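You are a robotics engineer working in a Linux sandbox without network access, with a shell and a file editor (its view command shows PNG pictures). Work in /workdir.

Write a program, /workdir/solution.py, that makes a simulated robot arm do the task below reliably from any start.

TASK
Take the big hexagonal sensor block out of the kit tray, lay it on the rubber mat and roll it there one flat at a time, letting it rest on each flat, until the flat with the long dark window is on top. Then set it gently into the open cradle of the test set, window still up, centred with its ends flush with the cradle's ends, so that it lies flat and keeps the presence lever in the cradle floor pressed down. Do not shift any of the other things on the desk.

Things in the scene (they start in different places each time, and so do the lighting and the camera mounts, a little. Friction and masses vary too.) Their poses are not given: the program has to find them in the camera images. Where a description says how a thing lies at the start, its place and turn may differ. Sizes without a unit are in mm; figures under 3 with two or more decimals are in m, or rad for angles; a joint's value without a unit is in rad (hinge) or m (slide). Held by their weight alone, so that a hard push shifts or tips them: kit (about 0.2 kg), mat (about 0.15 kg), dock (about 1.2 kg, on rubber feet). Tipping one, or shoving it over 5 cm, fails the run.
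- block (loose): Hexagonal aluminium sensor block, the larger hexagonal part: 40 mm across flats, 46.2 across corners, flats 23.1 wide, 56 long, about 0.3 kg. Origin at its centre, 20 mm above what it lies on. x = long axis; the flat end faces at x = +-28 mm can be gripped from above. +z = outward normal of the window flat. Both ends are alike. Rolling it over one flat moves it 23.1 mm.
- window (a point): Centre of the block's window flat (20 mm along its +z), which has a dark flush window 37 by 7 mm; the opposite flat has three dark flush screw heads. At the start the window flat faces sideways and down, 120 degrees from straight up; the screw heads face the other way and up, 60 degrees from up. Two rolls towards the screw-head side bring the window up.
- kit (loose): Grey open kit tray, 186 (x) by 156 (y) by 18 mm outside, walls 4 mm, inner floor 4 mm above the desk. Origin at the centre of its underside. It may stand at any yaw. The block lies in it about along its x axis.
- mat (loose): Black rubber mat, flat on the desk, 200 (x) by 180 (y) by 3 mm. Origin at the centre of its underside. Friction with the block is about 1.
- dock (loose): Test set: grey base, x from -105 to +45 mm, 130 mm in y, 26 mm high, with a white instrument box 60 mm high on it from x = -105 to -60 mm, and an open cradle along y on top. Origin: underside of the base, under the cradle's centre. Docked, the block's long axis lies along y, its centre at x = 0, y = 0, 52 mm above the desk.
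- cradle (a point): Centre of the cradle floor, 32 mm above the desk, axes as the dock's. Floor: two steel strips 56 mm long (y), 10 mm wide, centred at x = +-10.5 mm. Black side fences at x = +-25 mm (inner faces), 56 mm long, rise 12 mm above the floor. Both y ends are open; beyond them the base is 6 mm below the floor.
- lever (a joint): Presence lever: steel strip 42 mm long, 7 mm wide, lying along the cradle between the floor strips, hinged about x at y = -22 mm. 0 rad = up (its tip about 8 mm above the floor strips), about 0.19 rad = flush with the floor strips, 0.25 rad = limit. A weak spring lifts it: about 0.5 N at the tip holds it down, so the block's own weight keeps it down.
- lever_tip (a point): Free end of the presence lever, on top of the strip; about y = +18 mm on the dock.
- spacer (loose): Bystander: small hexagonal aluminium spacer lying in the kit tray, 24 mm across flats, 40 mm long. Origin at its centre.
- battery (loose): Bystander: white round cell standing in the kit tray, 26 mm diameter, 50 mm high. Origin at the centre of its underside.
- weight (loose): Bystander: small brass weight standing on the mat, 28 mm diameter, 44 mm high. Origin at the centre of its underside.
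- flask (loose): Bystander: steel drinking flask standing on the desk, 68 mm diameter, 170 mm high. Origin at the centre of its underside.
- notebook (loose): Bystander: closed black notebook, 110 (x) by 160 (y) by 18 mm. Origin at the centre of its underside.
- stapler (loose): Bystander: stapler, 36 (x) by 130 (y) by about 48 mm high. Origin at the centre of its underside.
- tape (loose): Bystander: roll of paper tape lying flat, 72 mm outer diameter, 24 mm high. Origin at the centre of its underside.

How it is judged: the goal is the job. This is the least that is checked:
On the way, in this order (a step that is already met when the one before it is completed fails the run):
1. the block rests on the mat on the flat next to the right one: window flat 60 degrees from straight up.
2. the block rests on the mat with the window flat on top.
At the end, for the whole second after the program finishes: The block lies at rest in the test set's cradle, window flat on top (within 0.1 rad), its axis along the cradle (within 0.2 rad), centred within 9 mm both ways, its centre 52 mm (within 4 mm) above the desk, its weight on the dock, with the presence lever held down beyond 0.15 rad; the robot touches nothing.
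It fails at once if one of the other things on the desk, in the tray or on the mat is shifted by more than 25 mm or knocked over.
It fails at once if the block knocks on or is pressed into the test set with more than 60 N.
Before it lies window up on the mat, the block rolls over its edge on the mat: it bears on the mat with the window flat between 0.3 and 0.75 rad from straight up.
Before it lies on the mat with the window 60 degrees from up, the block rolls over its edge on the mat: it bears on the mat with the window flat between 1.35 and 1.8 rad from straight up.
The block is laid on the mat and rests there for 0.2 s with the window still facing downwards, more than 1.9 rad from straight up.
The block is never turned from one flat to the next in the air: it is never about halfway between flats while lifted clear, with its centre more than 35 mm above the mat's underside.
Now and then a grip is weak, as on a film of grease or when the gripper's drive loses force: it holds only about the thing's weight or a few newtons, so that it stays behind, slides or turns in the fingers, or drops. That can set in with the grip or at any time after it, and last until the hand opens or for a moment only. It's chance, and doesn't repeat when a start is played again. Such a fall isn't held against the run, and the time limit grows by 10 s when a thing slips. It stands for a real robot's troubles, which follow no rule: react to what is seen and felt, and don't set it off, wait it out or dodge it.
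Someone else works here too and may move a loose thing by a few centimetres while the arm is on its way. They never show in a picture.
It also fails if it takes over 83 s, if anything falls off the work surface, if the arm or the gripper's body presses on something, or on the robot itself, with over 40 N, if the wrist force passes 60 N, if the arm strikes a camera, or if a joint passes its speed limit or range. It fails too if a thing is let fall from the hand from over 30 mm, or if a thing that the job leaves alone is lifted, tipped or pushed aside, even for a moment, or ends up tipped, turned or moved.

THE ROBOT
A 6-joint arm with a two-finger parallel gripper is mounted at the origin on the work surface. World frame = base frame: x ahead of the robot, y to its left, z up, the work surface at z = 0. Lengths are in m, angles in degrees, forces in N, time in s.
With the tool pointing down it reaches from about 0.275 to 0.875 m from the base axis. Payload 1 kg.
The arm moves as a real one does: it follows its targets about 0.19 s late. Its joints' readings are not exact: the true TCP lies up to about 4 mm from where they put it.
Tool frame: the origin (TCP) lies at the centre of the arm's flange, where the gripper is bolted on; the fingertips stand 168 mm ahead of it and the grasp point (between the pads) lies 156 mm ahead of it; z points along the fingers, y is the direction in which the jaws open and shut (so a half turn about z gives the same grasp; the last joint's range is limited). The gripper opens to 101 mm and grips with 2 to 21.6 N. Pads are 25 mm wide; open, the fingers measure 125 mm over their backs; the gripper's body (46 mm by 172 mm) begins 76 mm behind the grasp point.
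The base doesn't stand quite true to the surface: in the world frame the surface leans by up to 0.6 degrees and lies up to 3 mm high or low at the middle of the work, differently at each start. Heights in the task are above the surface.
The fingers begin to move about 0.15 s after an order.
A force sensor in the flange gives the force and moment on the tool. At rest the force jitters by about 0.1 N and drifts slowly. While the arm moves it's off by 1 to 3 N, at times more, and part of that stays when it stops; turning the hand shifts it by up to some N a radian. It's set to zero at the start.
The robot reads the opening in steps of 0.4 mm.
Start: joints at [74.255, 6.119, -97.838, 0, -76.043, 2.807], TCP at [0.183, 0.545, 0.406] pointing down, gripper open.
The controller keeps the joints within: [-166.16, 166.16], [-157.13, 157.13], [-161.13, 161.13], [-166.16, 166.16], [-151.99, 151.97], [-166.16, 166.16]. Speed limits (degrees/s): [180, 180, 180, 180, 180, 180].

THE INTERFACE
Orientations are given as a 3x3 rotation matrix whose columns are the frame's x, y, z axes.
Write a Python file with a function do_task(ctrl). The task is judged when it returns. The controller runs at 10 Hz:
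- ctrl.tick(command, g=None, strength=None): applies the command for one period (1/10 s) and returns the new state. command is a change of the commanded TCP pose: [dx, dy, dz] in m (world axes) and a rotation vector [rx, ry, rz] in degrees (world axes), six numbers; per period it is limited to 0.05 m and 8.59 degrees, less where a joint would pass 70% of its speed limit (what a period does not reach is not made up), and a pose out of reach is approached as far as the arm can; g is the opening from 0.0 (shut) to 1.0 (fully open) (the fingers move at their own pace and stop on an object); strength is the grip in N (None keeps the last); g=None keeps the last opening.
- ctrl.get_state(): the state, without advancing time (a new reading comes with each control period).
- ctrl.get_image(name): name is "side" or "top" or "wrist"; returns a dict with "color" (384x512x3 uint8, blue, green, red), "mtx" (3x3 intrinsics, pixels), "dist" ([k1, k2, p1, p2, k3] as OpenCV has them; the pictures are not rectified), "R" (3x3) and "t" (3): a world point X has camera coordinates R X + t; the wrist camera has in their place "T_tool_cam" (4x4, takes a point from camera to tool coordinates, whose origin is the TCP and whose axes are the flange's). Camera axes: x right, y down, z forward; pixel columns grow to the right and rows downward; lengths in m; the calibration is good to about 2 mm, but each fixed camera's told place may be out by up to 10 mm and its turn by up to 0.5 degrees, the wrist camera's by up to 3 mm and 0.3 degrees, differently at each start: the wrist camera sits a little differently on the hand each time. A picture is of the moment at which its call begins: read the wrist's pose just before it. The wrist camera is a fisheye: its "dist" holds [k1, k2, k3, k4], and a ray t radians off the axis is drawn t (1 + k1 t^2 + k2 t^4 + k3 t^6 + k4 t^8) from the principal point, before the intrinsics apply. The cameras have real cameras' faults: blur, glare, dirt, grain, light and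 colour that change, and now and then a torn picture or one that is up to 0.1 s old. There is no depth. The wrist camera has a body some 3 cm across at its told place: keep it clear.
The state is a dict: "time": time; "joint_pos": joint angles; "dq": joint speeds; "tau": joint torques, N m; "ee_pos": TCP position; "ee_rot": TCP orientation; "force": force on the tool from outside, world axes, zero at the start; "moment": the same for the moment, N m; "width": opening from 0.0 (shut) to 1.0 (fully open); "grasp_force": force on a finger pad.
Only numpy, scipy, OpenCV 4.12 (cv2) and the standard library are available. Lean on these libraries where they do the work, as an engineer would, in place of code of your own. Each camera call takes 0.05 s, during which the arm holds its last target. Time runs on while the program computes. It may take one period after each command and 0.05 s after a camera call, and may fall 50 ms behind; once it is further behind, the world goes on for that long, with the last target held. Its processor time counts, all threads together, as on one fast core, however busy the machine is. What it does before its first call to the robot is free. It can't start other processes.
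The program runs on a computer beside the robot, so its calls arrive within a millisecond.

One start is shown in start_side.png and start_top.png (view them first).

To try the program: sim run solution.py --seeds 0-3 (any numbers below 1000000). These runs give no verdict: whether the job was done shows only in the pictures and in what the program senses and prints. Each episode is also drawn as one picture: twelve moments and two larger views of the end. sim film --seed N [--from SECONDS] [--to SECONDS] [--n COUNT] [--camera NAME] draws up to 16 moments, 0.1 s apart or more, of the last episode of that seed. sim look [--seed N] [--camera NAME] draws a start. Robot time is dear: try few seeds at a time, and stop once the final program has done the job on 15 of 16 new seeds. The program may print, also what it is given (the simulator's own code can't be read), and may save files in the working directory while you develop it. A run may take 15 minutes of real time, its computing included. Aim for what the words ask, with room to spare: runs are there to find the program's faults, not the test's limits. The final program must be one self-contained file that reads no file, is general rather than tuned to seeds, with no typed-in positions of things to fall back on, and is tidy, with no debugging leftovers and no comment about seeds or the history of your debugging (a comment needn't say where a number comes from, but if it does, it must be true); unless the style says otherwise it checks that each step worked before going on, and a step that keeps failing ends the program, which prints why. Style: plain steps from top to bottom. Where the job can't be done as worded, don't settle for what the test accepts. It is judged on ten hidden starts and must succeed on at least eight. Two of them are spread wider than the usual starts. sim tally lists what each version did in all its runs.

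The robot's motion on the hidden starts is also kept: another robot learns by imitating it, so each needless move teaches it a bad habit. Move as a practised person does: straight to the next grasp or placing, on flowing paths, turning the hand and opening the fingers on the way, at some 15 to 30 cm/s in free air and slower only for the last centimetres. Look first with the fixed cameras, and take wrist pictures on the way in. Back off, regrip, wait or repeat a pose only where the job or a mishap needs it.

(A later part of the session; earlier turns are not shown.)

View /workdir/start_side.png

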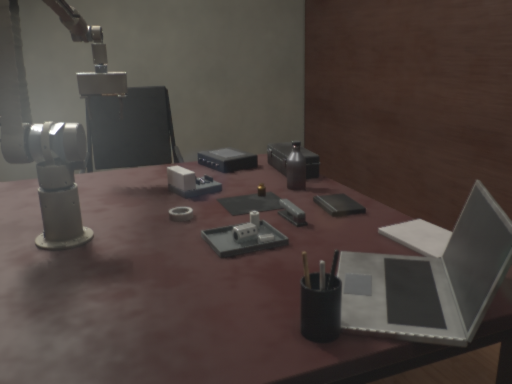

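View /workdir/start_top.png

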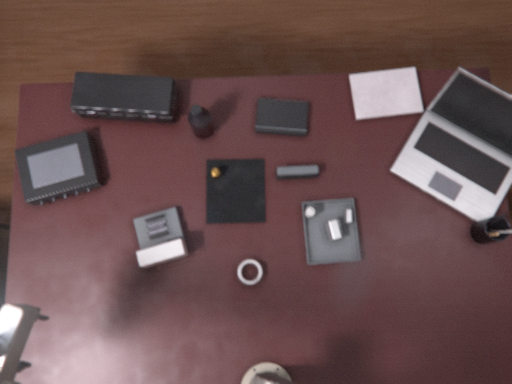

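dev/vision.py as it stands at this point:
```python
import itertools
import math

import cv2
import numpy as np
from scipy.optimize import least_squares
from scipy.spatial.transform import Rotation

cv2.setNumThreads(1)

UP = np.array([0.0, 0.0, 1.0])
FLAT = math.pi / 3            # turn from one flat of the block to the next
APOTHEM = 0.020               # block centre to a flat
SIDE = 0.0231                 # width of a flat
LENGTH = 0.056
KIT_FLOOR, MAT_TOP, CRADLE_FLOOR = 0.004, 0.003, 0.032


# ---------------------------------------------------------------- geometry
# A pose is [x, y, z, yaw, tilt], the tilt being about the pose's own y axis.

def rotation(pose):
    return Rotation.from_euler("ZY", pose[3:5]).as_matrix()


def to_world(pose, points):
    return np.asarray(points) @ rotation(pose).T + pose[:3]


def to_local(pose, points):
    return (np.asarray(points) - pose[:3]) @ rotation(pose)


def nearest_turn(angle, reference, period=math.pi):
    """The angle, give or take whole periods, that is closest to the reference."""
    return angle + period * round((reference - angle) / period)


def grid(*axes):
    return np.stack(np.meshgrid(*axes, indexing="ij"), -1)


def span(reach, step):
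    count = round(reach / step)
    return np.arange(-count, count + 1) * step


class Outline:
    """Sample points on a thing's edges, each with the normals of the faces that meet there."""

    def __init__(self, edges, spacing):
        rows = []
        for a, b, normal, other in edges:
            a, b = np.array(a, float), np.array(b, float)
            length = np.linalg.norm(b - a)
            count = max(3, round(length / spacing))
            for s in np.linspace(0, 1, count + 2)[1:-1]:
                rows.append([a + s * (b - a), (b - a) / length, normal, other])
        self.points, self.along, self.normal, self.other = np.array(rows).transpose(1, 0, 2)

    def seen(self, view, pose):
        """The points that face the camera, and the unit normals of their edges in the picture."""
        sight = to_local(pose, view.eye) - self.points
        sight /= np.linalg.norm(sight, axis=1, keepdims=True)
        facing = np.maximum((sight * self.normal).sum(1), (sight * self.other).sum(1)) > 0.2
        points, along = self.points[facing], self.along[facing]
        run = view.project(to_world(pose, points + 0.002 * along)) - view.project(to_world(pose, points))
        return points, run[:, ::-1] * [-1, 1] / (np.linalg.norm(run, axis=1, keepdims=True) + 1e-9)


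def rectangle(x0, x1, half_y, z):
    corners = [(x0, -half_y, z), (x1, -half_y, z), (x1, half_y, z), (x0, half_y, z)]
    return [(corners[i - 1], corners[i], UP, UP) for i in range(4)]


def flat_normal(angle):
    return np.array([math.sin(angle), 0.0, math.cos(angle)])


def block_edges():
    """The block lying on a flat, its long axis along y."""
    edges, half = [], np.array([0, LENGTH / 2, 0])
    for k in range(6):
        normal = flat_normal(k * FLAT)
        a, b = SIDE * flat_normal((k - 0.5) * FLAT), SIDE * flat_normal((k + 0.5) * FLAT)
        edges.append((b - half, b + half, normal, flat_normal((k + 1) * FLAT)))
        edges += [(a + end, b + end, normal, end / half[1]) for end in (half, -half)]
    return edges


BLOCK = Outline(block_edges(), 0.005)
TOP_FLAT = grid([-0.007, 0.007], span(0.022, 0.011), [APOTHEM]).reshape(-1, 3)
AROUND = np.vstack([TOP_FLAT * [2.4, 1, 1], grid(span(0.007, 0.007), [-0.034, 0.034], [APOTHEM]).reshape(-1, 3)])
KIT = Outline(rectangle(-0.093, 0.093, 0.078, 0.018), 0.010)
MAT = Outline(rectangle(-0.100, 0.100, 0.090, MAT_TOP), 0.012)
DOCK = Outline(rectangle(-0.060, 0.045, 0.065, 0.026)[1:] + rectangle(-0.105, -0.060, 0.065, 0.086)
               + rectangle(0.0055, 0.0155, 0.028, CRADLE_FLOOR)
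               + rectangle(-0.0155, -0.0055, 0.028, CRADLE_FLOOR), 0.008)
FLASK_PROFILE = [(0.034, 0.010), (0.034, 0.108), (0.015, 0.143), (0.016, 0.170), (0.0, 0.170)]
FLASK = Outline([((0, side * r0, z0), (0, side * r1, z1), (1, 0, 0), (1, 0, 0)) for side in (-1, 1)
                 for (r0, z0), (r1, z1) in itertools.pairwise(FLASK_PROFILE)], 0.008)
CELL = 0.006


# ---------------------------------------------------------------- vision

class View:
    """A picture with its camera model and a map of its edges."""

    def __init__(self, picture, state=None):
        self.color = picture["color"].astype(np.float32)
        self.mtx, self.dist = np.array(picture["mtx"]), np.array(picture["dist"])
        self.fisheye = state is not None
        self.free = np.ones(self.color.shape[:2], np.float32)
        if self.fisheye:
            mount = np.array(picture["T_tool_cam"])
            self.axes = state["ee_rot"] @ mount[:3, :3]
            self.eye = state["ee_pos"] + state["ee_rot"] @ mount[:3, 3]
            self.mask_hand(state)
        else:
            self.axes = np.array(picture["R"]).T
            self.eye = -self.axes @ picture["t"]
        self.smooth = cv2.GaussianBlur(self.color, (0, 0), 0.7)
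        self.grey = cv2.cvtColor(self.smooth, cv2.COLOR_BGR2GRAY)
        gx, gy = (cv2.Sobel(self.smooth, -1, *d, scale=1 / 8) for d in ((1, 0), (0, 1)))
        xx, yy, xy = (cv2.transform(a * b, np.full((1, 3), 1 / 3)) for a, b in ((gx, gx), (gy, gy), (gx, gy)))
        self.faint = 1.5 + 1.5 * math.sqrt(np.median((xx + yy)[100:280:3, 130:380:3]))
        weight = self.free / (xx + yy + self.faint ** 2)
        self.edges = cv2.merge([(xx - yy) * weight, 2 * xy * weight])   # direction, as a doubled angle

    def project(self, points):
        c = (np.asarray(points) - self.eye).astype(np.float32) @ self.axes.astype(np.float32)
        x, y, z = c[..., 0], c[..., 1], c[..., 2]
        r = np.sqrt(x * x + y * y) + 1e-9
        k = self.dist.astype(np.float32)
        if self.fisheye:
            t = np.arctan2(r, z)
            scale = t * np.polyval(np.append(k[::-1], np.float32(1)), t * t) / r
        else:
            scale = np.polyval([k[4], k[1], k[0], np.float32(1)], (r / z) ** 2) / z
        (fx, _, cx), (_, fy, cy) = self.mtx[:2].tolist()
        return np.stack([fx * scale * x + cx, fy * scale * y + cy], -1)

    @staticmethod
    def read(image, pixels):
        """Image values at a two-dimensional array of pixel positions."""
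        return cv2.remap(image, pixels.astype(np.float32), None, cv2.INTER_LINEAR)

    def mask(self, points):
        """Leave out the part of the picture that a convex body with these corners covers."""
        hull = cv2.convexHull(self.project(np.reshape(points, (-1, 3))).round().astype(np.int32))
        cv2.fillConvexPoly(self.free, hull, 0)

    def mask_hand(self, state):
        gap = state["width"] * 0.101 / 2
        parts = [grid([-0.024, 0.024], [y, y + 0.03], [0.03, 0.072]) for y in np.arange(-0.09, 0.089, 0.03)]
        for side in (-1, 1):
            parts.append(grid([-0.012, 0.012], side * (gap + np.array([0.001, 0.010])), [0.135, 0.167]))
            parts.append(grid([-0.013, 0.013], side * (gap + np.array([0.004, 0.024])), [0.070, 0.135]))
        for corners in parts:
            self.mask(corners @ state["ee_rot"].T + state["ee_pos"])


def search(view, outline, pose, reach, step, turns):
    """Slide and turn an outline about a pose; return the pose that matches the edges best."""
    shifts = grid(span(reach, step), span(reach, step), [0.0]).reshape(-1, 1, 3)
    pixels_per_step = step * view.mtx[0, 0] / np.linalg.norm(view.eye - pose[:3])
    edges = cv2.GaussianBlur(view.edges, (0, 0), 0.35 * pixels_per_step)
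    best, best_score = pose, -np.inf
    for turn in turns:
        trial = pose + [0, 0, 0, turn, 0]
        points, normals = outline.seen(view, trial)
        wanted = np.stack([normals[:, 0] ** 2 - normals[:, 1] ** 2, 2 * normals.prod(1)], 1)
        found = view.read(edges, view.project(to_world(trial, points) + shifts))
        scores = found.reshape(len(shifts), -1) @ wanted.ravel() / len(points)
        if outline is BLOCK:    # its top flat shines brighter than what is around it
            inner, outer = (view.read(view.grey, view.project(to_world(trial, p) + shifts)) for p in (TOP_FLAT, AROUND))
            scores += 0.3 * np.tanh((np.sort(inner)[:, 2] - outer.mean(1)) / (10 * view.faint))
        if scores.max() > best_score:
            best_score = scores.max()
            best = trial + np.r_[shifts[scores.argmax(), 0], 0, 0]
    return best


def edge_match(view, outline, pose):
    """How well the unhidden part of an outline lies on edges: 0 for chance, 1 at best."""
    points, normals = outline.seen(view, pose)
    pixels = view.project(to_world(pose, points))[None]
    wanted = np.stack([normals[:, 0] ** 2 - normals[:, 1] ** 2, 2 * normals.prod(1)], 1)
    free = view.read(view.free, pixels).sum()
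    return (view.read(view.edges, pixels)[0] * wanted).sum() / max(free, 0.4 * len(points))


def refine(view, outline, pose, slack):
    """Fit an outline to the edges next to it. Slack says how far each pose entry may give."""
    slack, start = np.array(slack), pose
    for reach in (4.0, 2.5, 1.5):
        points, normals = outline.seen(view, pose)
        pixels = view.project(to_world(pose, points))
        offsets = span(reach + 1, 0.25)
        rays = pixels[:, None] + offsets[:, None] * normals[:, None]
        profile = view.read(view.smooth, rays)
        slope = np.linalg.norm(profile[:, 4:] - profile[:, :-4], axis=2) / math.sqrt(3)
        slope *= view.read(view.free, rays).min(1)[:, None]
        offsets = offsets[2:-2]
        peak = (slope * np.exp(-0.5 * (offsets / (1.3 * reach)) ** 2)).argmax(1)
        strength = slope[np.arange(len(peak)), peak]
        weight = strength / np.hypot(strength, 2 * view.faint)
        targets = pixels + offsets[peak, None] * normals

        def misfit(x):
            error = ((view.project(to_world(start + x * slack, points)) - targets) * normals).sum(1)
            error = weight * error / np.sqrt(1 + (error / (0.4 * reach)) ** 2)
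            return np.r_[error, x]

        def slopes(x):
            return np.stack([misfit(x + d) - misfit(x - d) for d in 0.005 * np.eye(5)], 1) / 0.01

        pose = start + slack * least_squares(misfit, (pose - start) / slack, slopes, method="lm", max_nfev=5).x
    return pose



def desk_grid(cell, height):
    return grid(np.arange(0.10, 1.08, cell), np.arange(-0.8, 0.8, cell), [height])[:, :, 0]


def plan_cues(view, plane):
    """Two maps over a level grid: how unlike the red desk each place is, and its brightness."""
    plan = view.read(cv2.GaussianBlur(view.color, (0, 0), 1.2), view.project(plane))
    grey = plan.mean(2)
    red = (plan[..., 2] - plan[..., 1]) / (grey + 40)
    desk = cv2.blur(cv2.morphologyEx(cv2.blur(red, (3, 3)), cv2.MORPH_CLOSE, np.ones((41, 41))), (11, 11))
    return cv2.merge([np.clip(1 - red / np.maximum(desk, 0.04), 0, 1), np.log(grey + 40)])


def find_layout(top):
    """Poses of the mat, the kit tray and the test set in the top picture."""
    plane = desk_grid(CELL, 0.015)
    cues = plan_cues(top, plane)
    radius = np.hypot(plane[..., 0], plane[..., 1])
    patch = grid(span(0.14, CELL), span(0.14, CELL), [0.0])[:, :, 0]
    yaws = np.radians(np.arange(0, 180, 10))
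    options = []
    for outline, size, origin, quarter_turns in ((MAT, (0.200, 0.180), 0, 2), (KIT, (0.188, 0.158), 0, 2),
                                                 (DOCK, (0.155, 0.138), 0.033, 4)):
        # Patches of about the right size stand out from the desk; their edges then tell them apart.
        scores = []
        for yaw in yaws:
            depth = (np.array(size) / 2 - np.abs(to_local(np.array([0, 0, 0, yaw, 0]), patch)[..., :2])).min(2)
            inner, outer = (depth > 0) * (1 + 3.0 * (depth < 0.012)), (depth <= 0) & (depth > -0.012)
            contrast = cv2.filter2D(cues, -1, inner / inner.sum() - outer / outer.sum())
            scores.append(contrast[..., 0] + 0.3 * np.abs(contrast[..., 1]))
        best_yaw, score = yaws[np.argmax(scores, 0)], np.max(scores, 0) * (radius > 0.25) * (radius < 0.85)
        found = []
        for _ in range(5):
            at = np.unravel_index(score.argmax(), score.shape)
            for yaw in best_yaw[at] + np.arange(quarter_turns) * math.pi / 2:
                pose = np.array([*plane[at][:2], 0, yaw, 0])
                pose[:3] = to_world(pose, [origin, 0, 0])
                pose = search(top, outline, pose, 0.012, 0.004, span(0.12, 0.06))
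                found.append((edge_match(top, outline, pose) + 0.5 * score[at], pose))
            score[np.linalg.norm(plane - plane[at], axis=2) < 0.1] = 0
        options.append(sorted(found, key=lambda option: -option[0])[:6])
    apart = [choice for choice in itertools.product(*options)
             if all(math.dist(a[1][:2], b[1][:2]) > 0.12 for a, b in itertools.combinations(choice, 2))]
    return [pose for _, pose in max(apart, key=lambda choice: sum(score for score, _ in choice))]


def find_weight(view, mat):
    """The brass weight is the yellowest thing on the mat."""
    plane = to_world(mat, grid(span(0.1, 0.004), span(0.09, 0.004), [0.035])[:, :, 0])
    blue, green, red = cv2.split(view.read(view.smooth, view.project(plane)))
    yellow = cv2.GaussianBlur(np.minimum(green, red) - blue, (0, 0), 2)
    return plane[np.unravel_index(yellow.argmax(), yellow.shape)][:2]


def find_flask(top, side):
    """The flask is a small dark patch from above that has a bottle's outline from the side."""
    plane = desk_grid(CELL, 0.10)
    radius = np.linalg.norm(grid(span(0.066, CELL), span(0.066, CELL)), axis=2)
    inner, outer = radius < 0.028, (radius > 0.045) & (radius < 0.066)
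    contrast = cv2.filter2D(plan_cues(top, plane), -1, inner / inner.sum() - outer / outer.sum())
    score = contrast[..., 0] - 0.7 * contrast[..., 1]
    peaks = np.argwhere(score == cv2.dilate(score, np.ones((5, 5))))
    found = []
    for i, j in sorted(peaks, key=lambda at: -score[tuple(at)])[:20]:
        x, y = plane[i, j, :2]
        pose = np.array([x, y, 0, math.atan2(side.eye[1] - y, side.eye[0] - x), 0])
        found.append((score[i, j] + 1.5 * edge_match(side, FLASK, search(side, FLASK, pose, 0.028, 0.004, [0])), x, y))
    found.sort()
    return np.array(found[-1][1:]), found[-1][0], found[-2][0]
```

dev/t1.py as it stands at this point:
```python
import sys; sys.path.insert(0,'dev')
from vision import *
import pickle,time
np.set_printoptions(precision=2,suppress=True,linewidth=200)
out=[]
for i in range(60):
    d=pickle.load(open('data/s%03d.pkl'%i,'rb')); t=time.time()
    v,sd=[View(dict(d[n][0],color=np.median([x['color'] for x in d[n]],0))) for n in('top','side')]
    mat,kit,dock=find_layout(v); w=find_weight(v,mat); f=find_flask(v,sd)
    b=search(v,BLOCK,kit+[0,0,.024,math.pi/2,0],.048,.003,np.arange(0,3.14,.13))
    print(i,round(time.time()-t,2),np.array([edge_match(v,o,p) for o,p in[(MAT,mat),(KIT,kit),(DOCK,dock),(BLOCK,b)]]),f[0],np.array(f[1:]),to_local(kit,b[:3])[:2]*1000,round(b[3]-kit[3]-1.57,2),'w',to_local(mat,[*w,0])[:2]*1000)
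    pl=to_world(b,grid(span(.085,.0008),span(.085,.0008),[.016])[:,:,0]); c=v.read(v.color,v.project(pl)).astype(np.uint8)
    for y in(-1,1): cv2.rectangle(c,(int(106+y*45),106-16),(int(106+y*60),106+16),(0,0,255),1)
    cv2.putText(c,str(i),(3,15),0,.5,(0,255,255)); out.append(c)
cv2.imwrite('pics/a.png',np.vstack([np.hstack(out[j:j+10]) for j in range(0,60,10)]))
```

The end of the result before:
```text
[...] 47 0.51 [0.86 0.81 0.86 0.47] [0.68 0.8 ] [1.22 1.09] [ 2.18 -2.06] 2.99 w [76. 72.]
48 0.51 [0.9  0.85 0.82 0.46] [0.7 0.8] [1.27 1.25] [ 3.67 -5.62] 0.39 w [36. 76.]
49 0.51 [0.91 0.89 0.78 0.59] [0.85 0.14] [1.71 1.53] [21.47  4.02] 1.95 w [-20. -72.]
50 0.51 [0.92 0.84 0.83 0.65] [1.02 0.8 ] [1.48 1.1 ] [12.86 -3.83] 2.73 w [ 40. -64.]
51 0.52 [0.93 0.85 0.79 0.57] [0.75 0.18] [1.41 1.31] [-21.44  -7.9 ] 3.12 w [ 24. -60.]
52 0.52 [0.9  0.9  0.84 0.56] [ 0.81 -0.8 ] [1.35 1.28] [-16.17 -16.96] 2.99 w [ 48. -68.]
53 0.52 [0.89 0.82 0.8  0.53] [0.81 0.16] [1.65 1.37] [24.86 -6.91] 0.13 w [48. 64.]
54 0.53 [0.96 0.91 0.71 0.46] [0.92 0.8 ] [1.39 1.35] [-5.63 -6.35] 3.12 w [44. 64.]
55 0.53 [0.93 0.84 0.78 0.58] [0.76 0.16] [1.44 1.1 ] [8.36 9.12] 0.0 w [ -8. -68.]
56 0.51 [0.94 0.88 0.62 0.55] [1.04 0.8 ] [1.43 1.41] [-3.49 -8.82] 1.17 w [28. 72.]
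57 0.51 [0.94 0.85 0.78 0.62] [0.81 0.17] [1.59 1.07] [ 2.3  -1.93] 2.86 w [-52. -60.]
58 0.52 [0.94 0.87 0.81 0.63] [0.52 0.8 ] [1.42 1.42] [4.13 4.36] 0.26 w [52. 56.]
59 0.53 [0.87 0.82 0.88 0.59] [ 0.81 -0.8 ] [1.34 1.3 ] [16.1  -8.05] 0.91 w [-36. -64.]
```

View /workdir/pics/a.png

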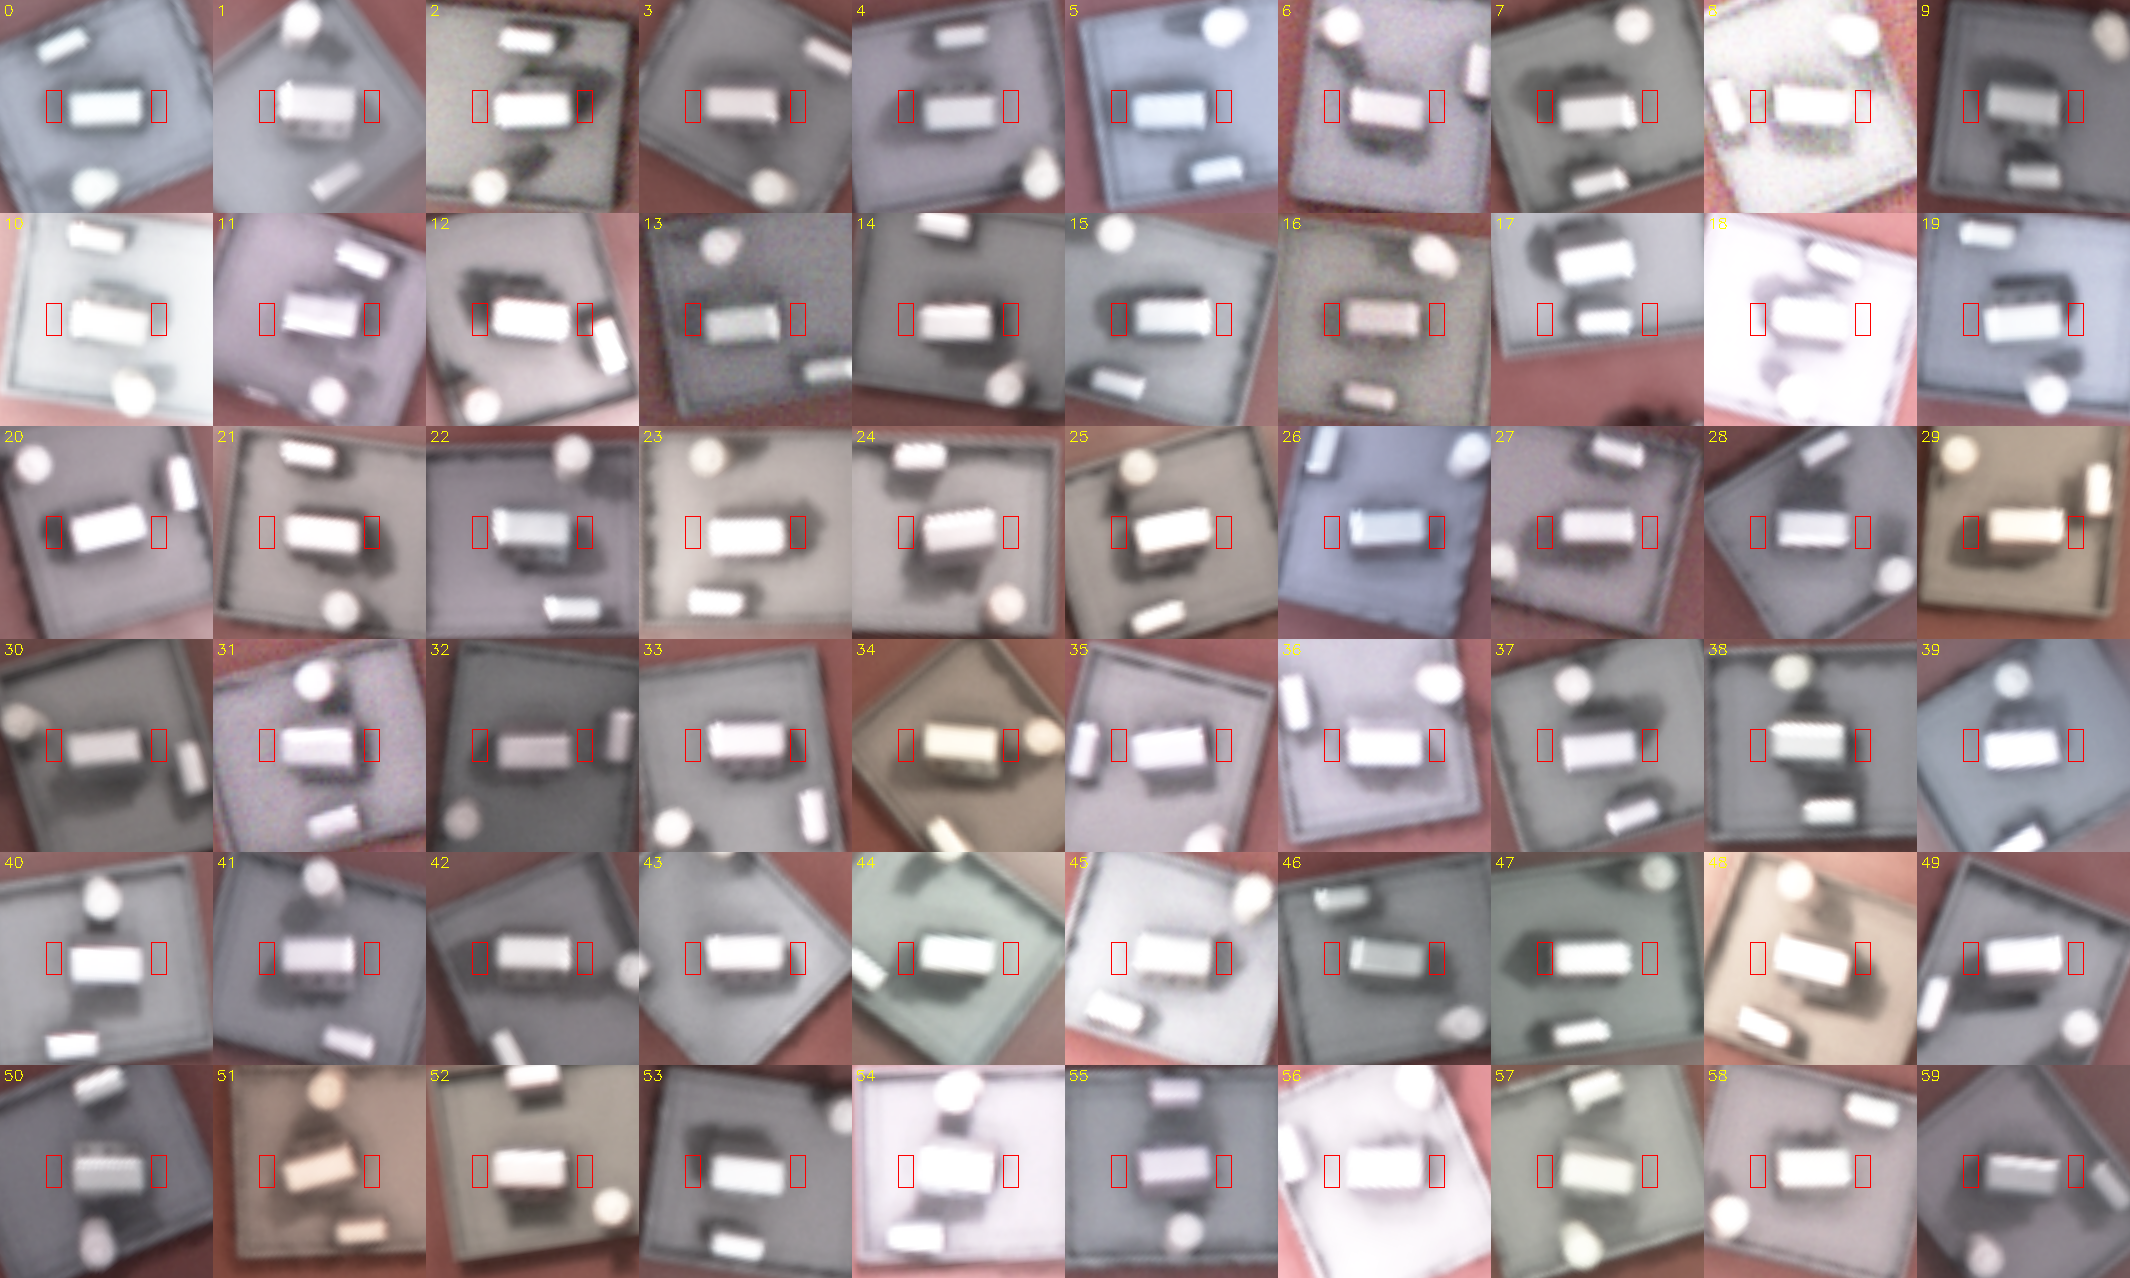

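```bash
cd /workdir; python3 - <<'E'
s=open('dev/vision.py').read()
s=s.replace("    peaks = np.argwhere(score == cv2.dilate(score, np.ones((5, 5))))",'''    near = np.min([np.linalg.norm(plane[..., :2] - pose[:2], axis=2) for pose in things], 0)
    pictured = cv2.erode(top.read(top.free, top.project(plane)), np.ones((23, 23)), borderValue=0) > 0.5
    peaks = np.argwhere((score == cv2.dilate(score, np.ones((5, 5)))) & pictured & (near > 0.11) & (near < 0.45))''')
s=s.replace("def find_flask(top, side)","def find_flask(top, side, things)")
s=s.replace("- 0.7 * contrast","- 0.5 * contrast")
s=s.replace("def search(view, outline, pose, reach, step, turns):","def search(view, outline, pose, reach, step, turns, shine=0.0):").replace("if outline is BLOCK: ","if shine: ")
s=s.replace("scores += 0.3 * np.tanh((np.sort(inner)[:, 2] - outer.mean(1)) / (10 * view.faint))","lead = np.sort(inner)[:, 2] - outer.mean(1)\n            scores += shine * lead / max(lead.max(), 10 * view.faint)")
s=s.replace("grid([-0.007, 0.007], span(0.022, 0.011)","grid([-0.008, 0.008], span(0.024, 0.012)").replace("[2.4, 1, 1]","[2.1, 1, 1]")
s=s.replace('''        if shine:''','''        if shine:''').replace("shine * lead / max(lead.max(), 10 * view.faint)","shine * np.tanh(lead / 70)")
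open('dev/vision.py','w').write(s)
s=open('dev/t1.py').read()
s=s.replace("np.arange(0,3.14,.13))","np.arange(0,3.14,.13),1.0)").replace("find_flask(v,sd)","find_flask(v,sd,[mat,kit,dock])")
open('dev/t1.py','w').write(s)
E
python3 dev/t1.py | cut -c1-85
```

```text
0 0.54 [0.93 0.85 0.79 0.62] [0.68 0.33] [1.45 0.9 ] [ 7.89 -3.12] 2.73 w [-36. -68.]
1 0.52 [0.84 0.85 0.86 0.61] [0.89 0.11] [1.77 0.94] [14.79 -3.89] 2.47 w [-20.  76.]
2 0.54 [0.8  0.76 0.78 0.51] [0.73 0.15] [1.69 0.74] [-26.83  -6.71] 0.13 w [68. 72.]
3 0.52 [0.95 0.78 0.84 0.5 ] [0.77 0.18] [1.17 0.75] [-0.05 10.82] 0.52 w [-4. 64.]
4 0.55 [0.94 0.77 0.89 0.53] [0.81 0.17] [1.12 0.84] [0.4 6.7] 2.99 w [12. 68.]
5 0.54 [0.95 0.91 0.84 0.57] [0.77 0.19] [1.52 1.24] [-26.42  -4.66] 2.99 w [60. 60.]
6 0.53 [0.77 0.84 0.79 0.5 ] [0.78 0.16] [1.3  0.84] [-15.7   15.19] 1.69 w [ -4. -56
7 0.53 [0.92 0.84 0.8  0.45] [0.75 0.17] [1.48 0.93] [-9.29 -1.9 ] 2.99 w [ -4. -68.]
8 0.52 [0.74 0.77 0.49 0.41] [0.79 0.19] [1.18 0.78] [-6.61 -1.17] 1.17 w [-64. -68.]
9 0.53 [0.92 0.84 0.81 0.62] [0.74 0.17] [1.5  0.73] [23.55  5.52] 0.0 w [ 52. -64.]
10 0.53 [0.87 0.76 0.67 0.43] [0.74 0.16] [1.66 1.04] [18.22 -0.92] 0.13 w [ 48. -60.
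11 0.51 [0.94 0.84 0.91 0.53] [0.89 0.15] [1.65 0.78] [-12.26   1.61] 0.26 w [-28.  6
12 0.54 [0.9  0.84 0.86 0.52] [0.71 0.26] [1.59 0.63] [ 3.62 -2.22] 1.3 w [-68. -64.]
13 0.52 [0.68 0.7  0.86 0.44] [0.72 0.28] [1.47 0.69] [-28.67  -7.13] 3.12 w [-80. -5
14 0.55 [0.87 0.77 0.76 0.58] [0.75 0.16] [1.47 0.83] [-4.59 12.61] 0.13 w [48. 60.]
15 0.53 [0.89 0.84 0.78 0.52] [0.71 0.22] [1.47 0.87] [-15.62  -4.12] 0.26 w [-72.  6
16 0.55 [0.85 0.76 0.77 0.5 ] [0.74 0.24] [1.41 1.09] [-8.34 -4.52] 0.13 w [ 68. -60.
17 0.53 [0.93 0.86 0.79 0.57] [0.79 0.2 ] [0.89 0.73] [-10.43  -6.65] 0.13 w [-48. -6
18 0.51 [0.95 0.94 0.63 0.58] [0.69 0.27] [1.43 0.67] [-5.14 -4.31] 0.26 w [-60.  64.
19 0.53 [0.9  0.8  0.73 0.59] [0.78 0.13] [1.61 1.1 ] [8.75 2.09] 0.13 w [-16. -68.]
20 0.52 [0.89 0.8  0.8  0.55] [0.8  0.18] [1.39 0.92] [-19.27   8.35] 1.43 w [ 4. 60.
21 0.55 [0.91 0.8  0.79 0.5 ] [0.85 0.53] [0.78 0.6 ] [10.66  1.83] 0.0 w [ 0. 72.]
22 0.54 [0.86 0.75 0.84 0.52] [0.69 0.28] [1.45 0.71] [ 1.19 -2.75] 0.0 w [-8. 76.]
23 0.55 [0.9  0.77 0.81 0.39] [0.79 0.13] [1.41 0.78] [-0.62 -4.2 ] 0.0 w [ 36. -68.]
24 0.54 [0.86 0.85 0.83 0.52] [0.72 0.27] [1.72 0.7 ] [-8.63  2.57] 0.13 w [20. 56.]
25 0.54 [0.88 0.81 0.79 0.53] [0.71 0.2 ] [1.54 0.86] [-4.03  5.37] 2.99 w [ 56. -72.
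26 0.54 [0.94 0.89 0.84 0.58] [0.73 0.19] [1.65 1.3 ] [-23.5   -5.72] 1.95 w [-56.  6
27 0.53 [0.83 0.73 0.79 0.52] [0.74 0.13] [1.57 1.17] [-25.97   7.99] 0.26 w [24. 64.
28 0.51 [0.91 0.86 0.76 0.57] [0.74 0.12] [1.5  0.84] [-25.33   4.94] 2.6 w [-60.  72
29 0.54 [0.91 0.83 0.79 0.53] [0.66 0.24] [1.28 0.9 ] [-27.63  -1.22] 1.69 w [76. 68.
30 0.54 [0.9  0.79 0.85 0.49] [0.76 0.22] [1.19 0.88] [-0.18 -2.99] 1.3 w [ 72. -60.]
31 0.56 [0.85 0.79 0.71 0.54] [0.8  0.18] [1.34 0.88] [12.95  7.57] 2.86 w [-44.  64.
32 0.52 [0.82 0.81 0.84 0.55] [0.88 0.2 ] [1.52 1.09] [15.54 10.88] 1.69 w [72. 64.]
33 0.53 [0.94 0.88 0.84 0.47] [0.75 0.08] [1.33 1.01] [ 20.85 -14.6 ] 1.43 w [-8. 56.
34 0.54 [0.92 0.83 0.82 0.53] [0.72 0.2 ] [1.47 0.81] [15.05 -5.87] 0.78 w [36. 56.]
35 0.53 [0.89 0.86 0.77 0.62] [0.7  0.26] [1.39 0.54] [ 29.52 -12.08] 1.95 w [-40.  7
36 0.54 [0.92 0.85 0.79 0.58] [0.78 0.17] [1.34 0.8 ] [-24.64  -7.07] 1.43 w [ 84. -6
37 0.53 [0.94 0.83 0.88 0.47] [0.77 0.14] [1.61 0.89] [-10.54   2.41] 2.86 w [-32.  6
38 0.54 [0.9  0.83 0.81 0.46] [0.78 0.18] [1.72 1.25] [ 1.1 -4.1] 3.12 w [16. 64.]
39 0.54 [0.77 0.7  0.82 0.52] [0.74 0.16] [1.78 0.85] [1.56 8.86] 2.6 w [-52. -68.]
40 0.53 [0.93 0.91 0.9  0.5 ] [0.78 0.17] [1.23 0.89] [10.43  7.3 ] 2.99 w [-12.  68.
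41 0.54 [0.88 0.78 0.87 0.64] [0.71 0.27] [1.64 1.14] [-4.61  4.87] 0.26 w [ 20. -72.
42 0.55 [0.9  0.8  0.8  0.48] [0.9  0.12] [1.44 0.68] [25.56  9.19] 1.04 w [-48.  60.
43 0.54 [0.86 0.8  0.76 0.41] [0.75 0.13] [1.62 0.82] [-26.92  -8.74] 0.65 w [ 76. -6
44 0.54 [0.86 0.82 0.84 0.45] [0.56 0.01] [1.2  1.19] [-14.59   3.48] 0.52 w [-28.  8
45 0.54 [0.92 0.82 0.75 0.6 ] [0.75 0.19] [1.47 0.8 ] [1.56 6.52] 0.13 w [-12.  64.]
46 0.54 [0.89 0.91 0.88 0.52] [0.85 0.1 ] [1.83 0.84] [-11.5    3.42] 2.99 w [-8. 68.
47 0.56 [0.86 0.81 0.86 0.44] [0.81 0.2 ] [1.49 1.03] [-2.06 -2.18] 2.99 w [76. 72.]
48 0.56 [0.9  0.85 0.82 0.4 ] [0.77 0.24] [1.19 0.73] [ 0.34 -2.98] 0.13 w [36. 76.]
49 0.56 [0.91 0.89 0.78 0.59] [0.85 0.14] [1.67 0.82] [21.47  4.02] 1.95 w [-20. -72.
50 0.57 [0.92 0.84 0.83 0.65] [0.73 0.21] [1.19 0.83] [12.86 -3.83] 2.73 w [ 40. -64.
51 0.57 [0.93 0.85 0.79 0.52] [0.75 0.18] [1.4  0.66] [-23.5   -5.73] 0.26 w [ 24. -6
52 0.56 [0.9  0.9  0.84 0.56] [0.72 0.22] [1.27 0.7 ] [-16.17 -16.96] 2.99 w [ 48. -6
53 0.53 [0.89 0.82 0.8  0.52] [0.81 0.16] [1.66 1.37] [21.02 -5.12] 0.13 w [48. 64.]
54 0.53 [0.96 0.91 0.71 0.46] [0.78 0.21] [1.2  0.73] [-5.63 -6.35] 3.12 w [44. 64.]
55 0.54 [0.93 0.84 0.78 0.52] [0.76 0.16] [1.44 0.85] [3.35 5.81] 0.13 w [ -8. -68.]
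56 0.54 [0.94 0.88 0.62 0.55] [0.81 0.17] [1.55 1.05] [-3.49 -8.82] 1.17 w [28. 72.]
57 0.54 [0.94 0.85 0.78 0.61] [0.81 0.17] [1.62 0.91] [ 2.3  -1.93] 2.73 w [-52. -60.
58 0.54 [0.94 0.87 0.81 0.63] [0.8  0.13] [1.34 0.97] [4.13 4.36] 0.26 w [52. 56.]
59 0.54 [0.87 0.82 0.88 0.58] [0.7  0.29] [1.49 0.93] [16.1  -8.05] 0.78 w [-36. -64.
```

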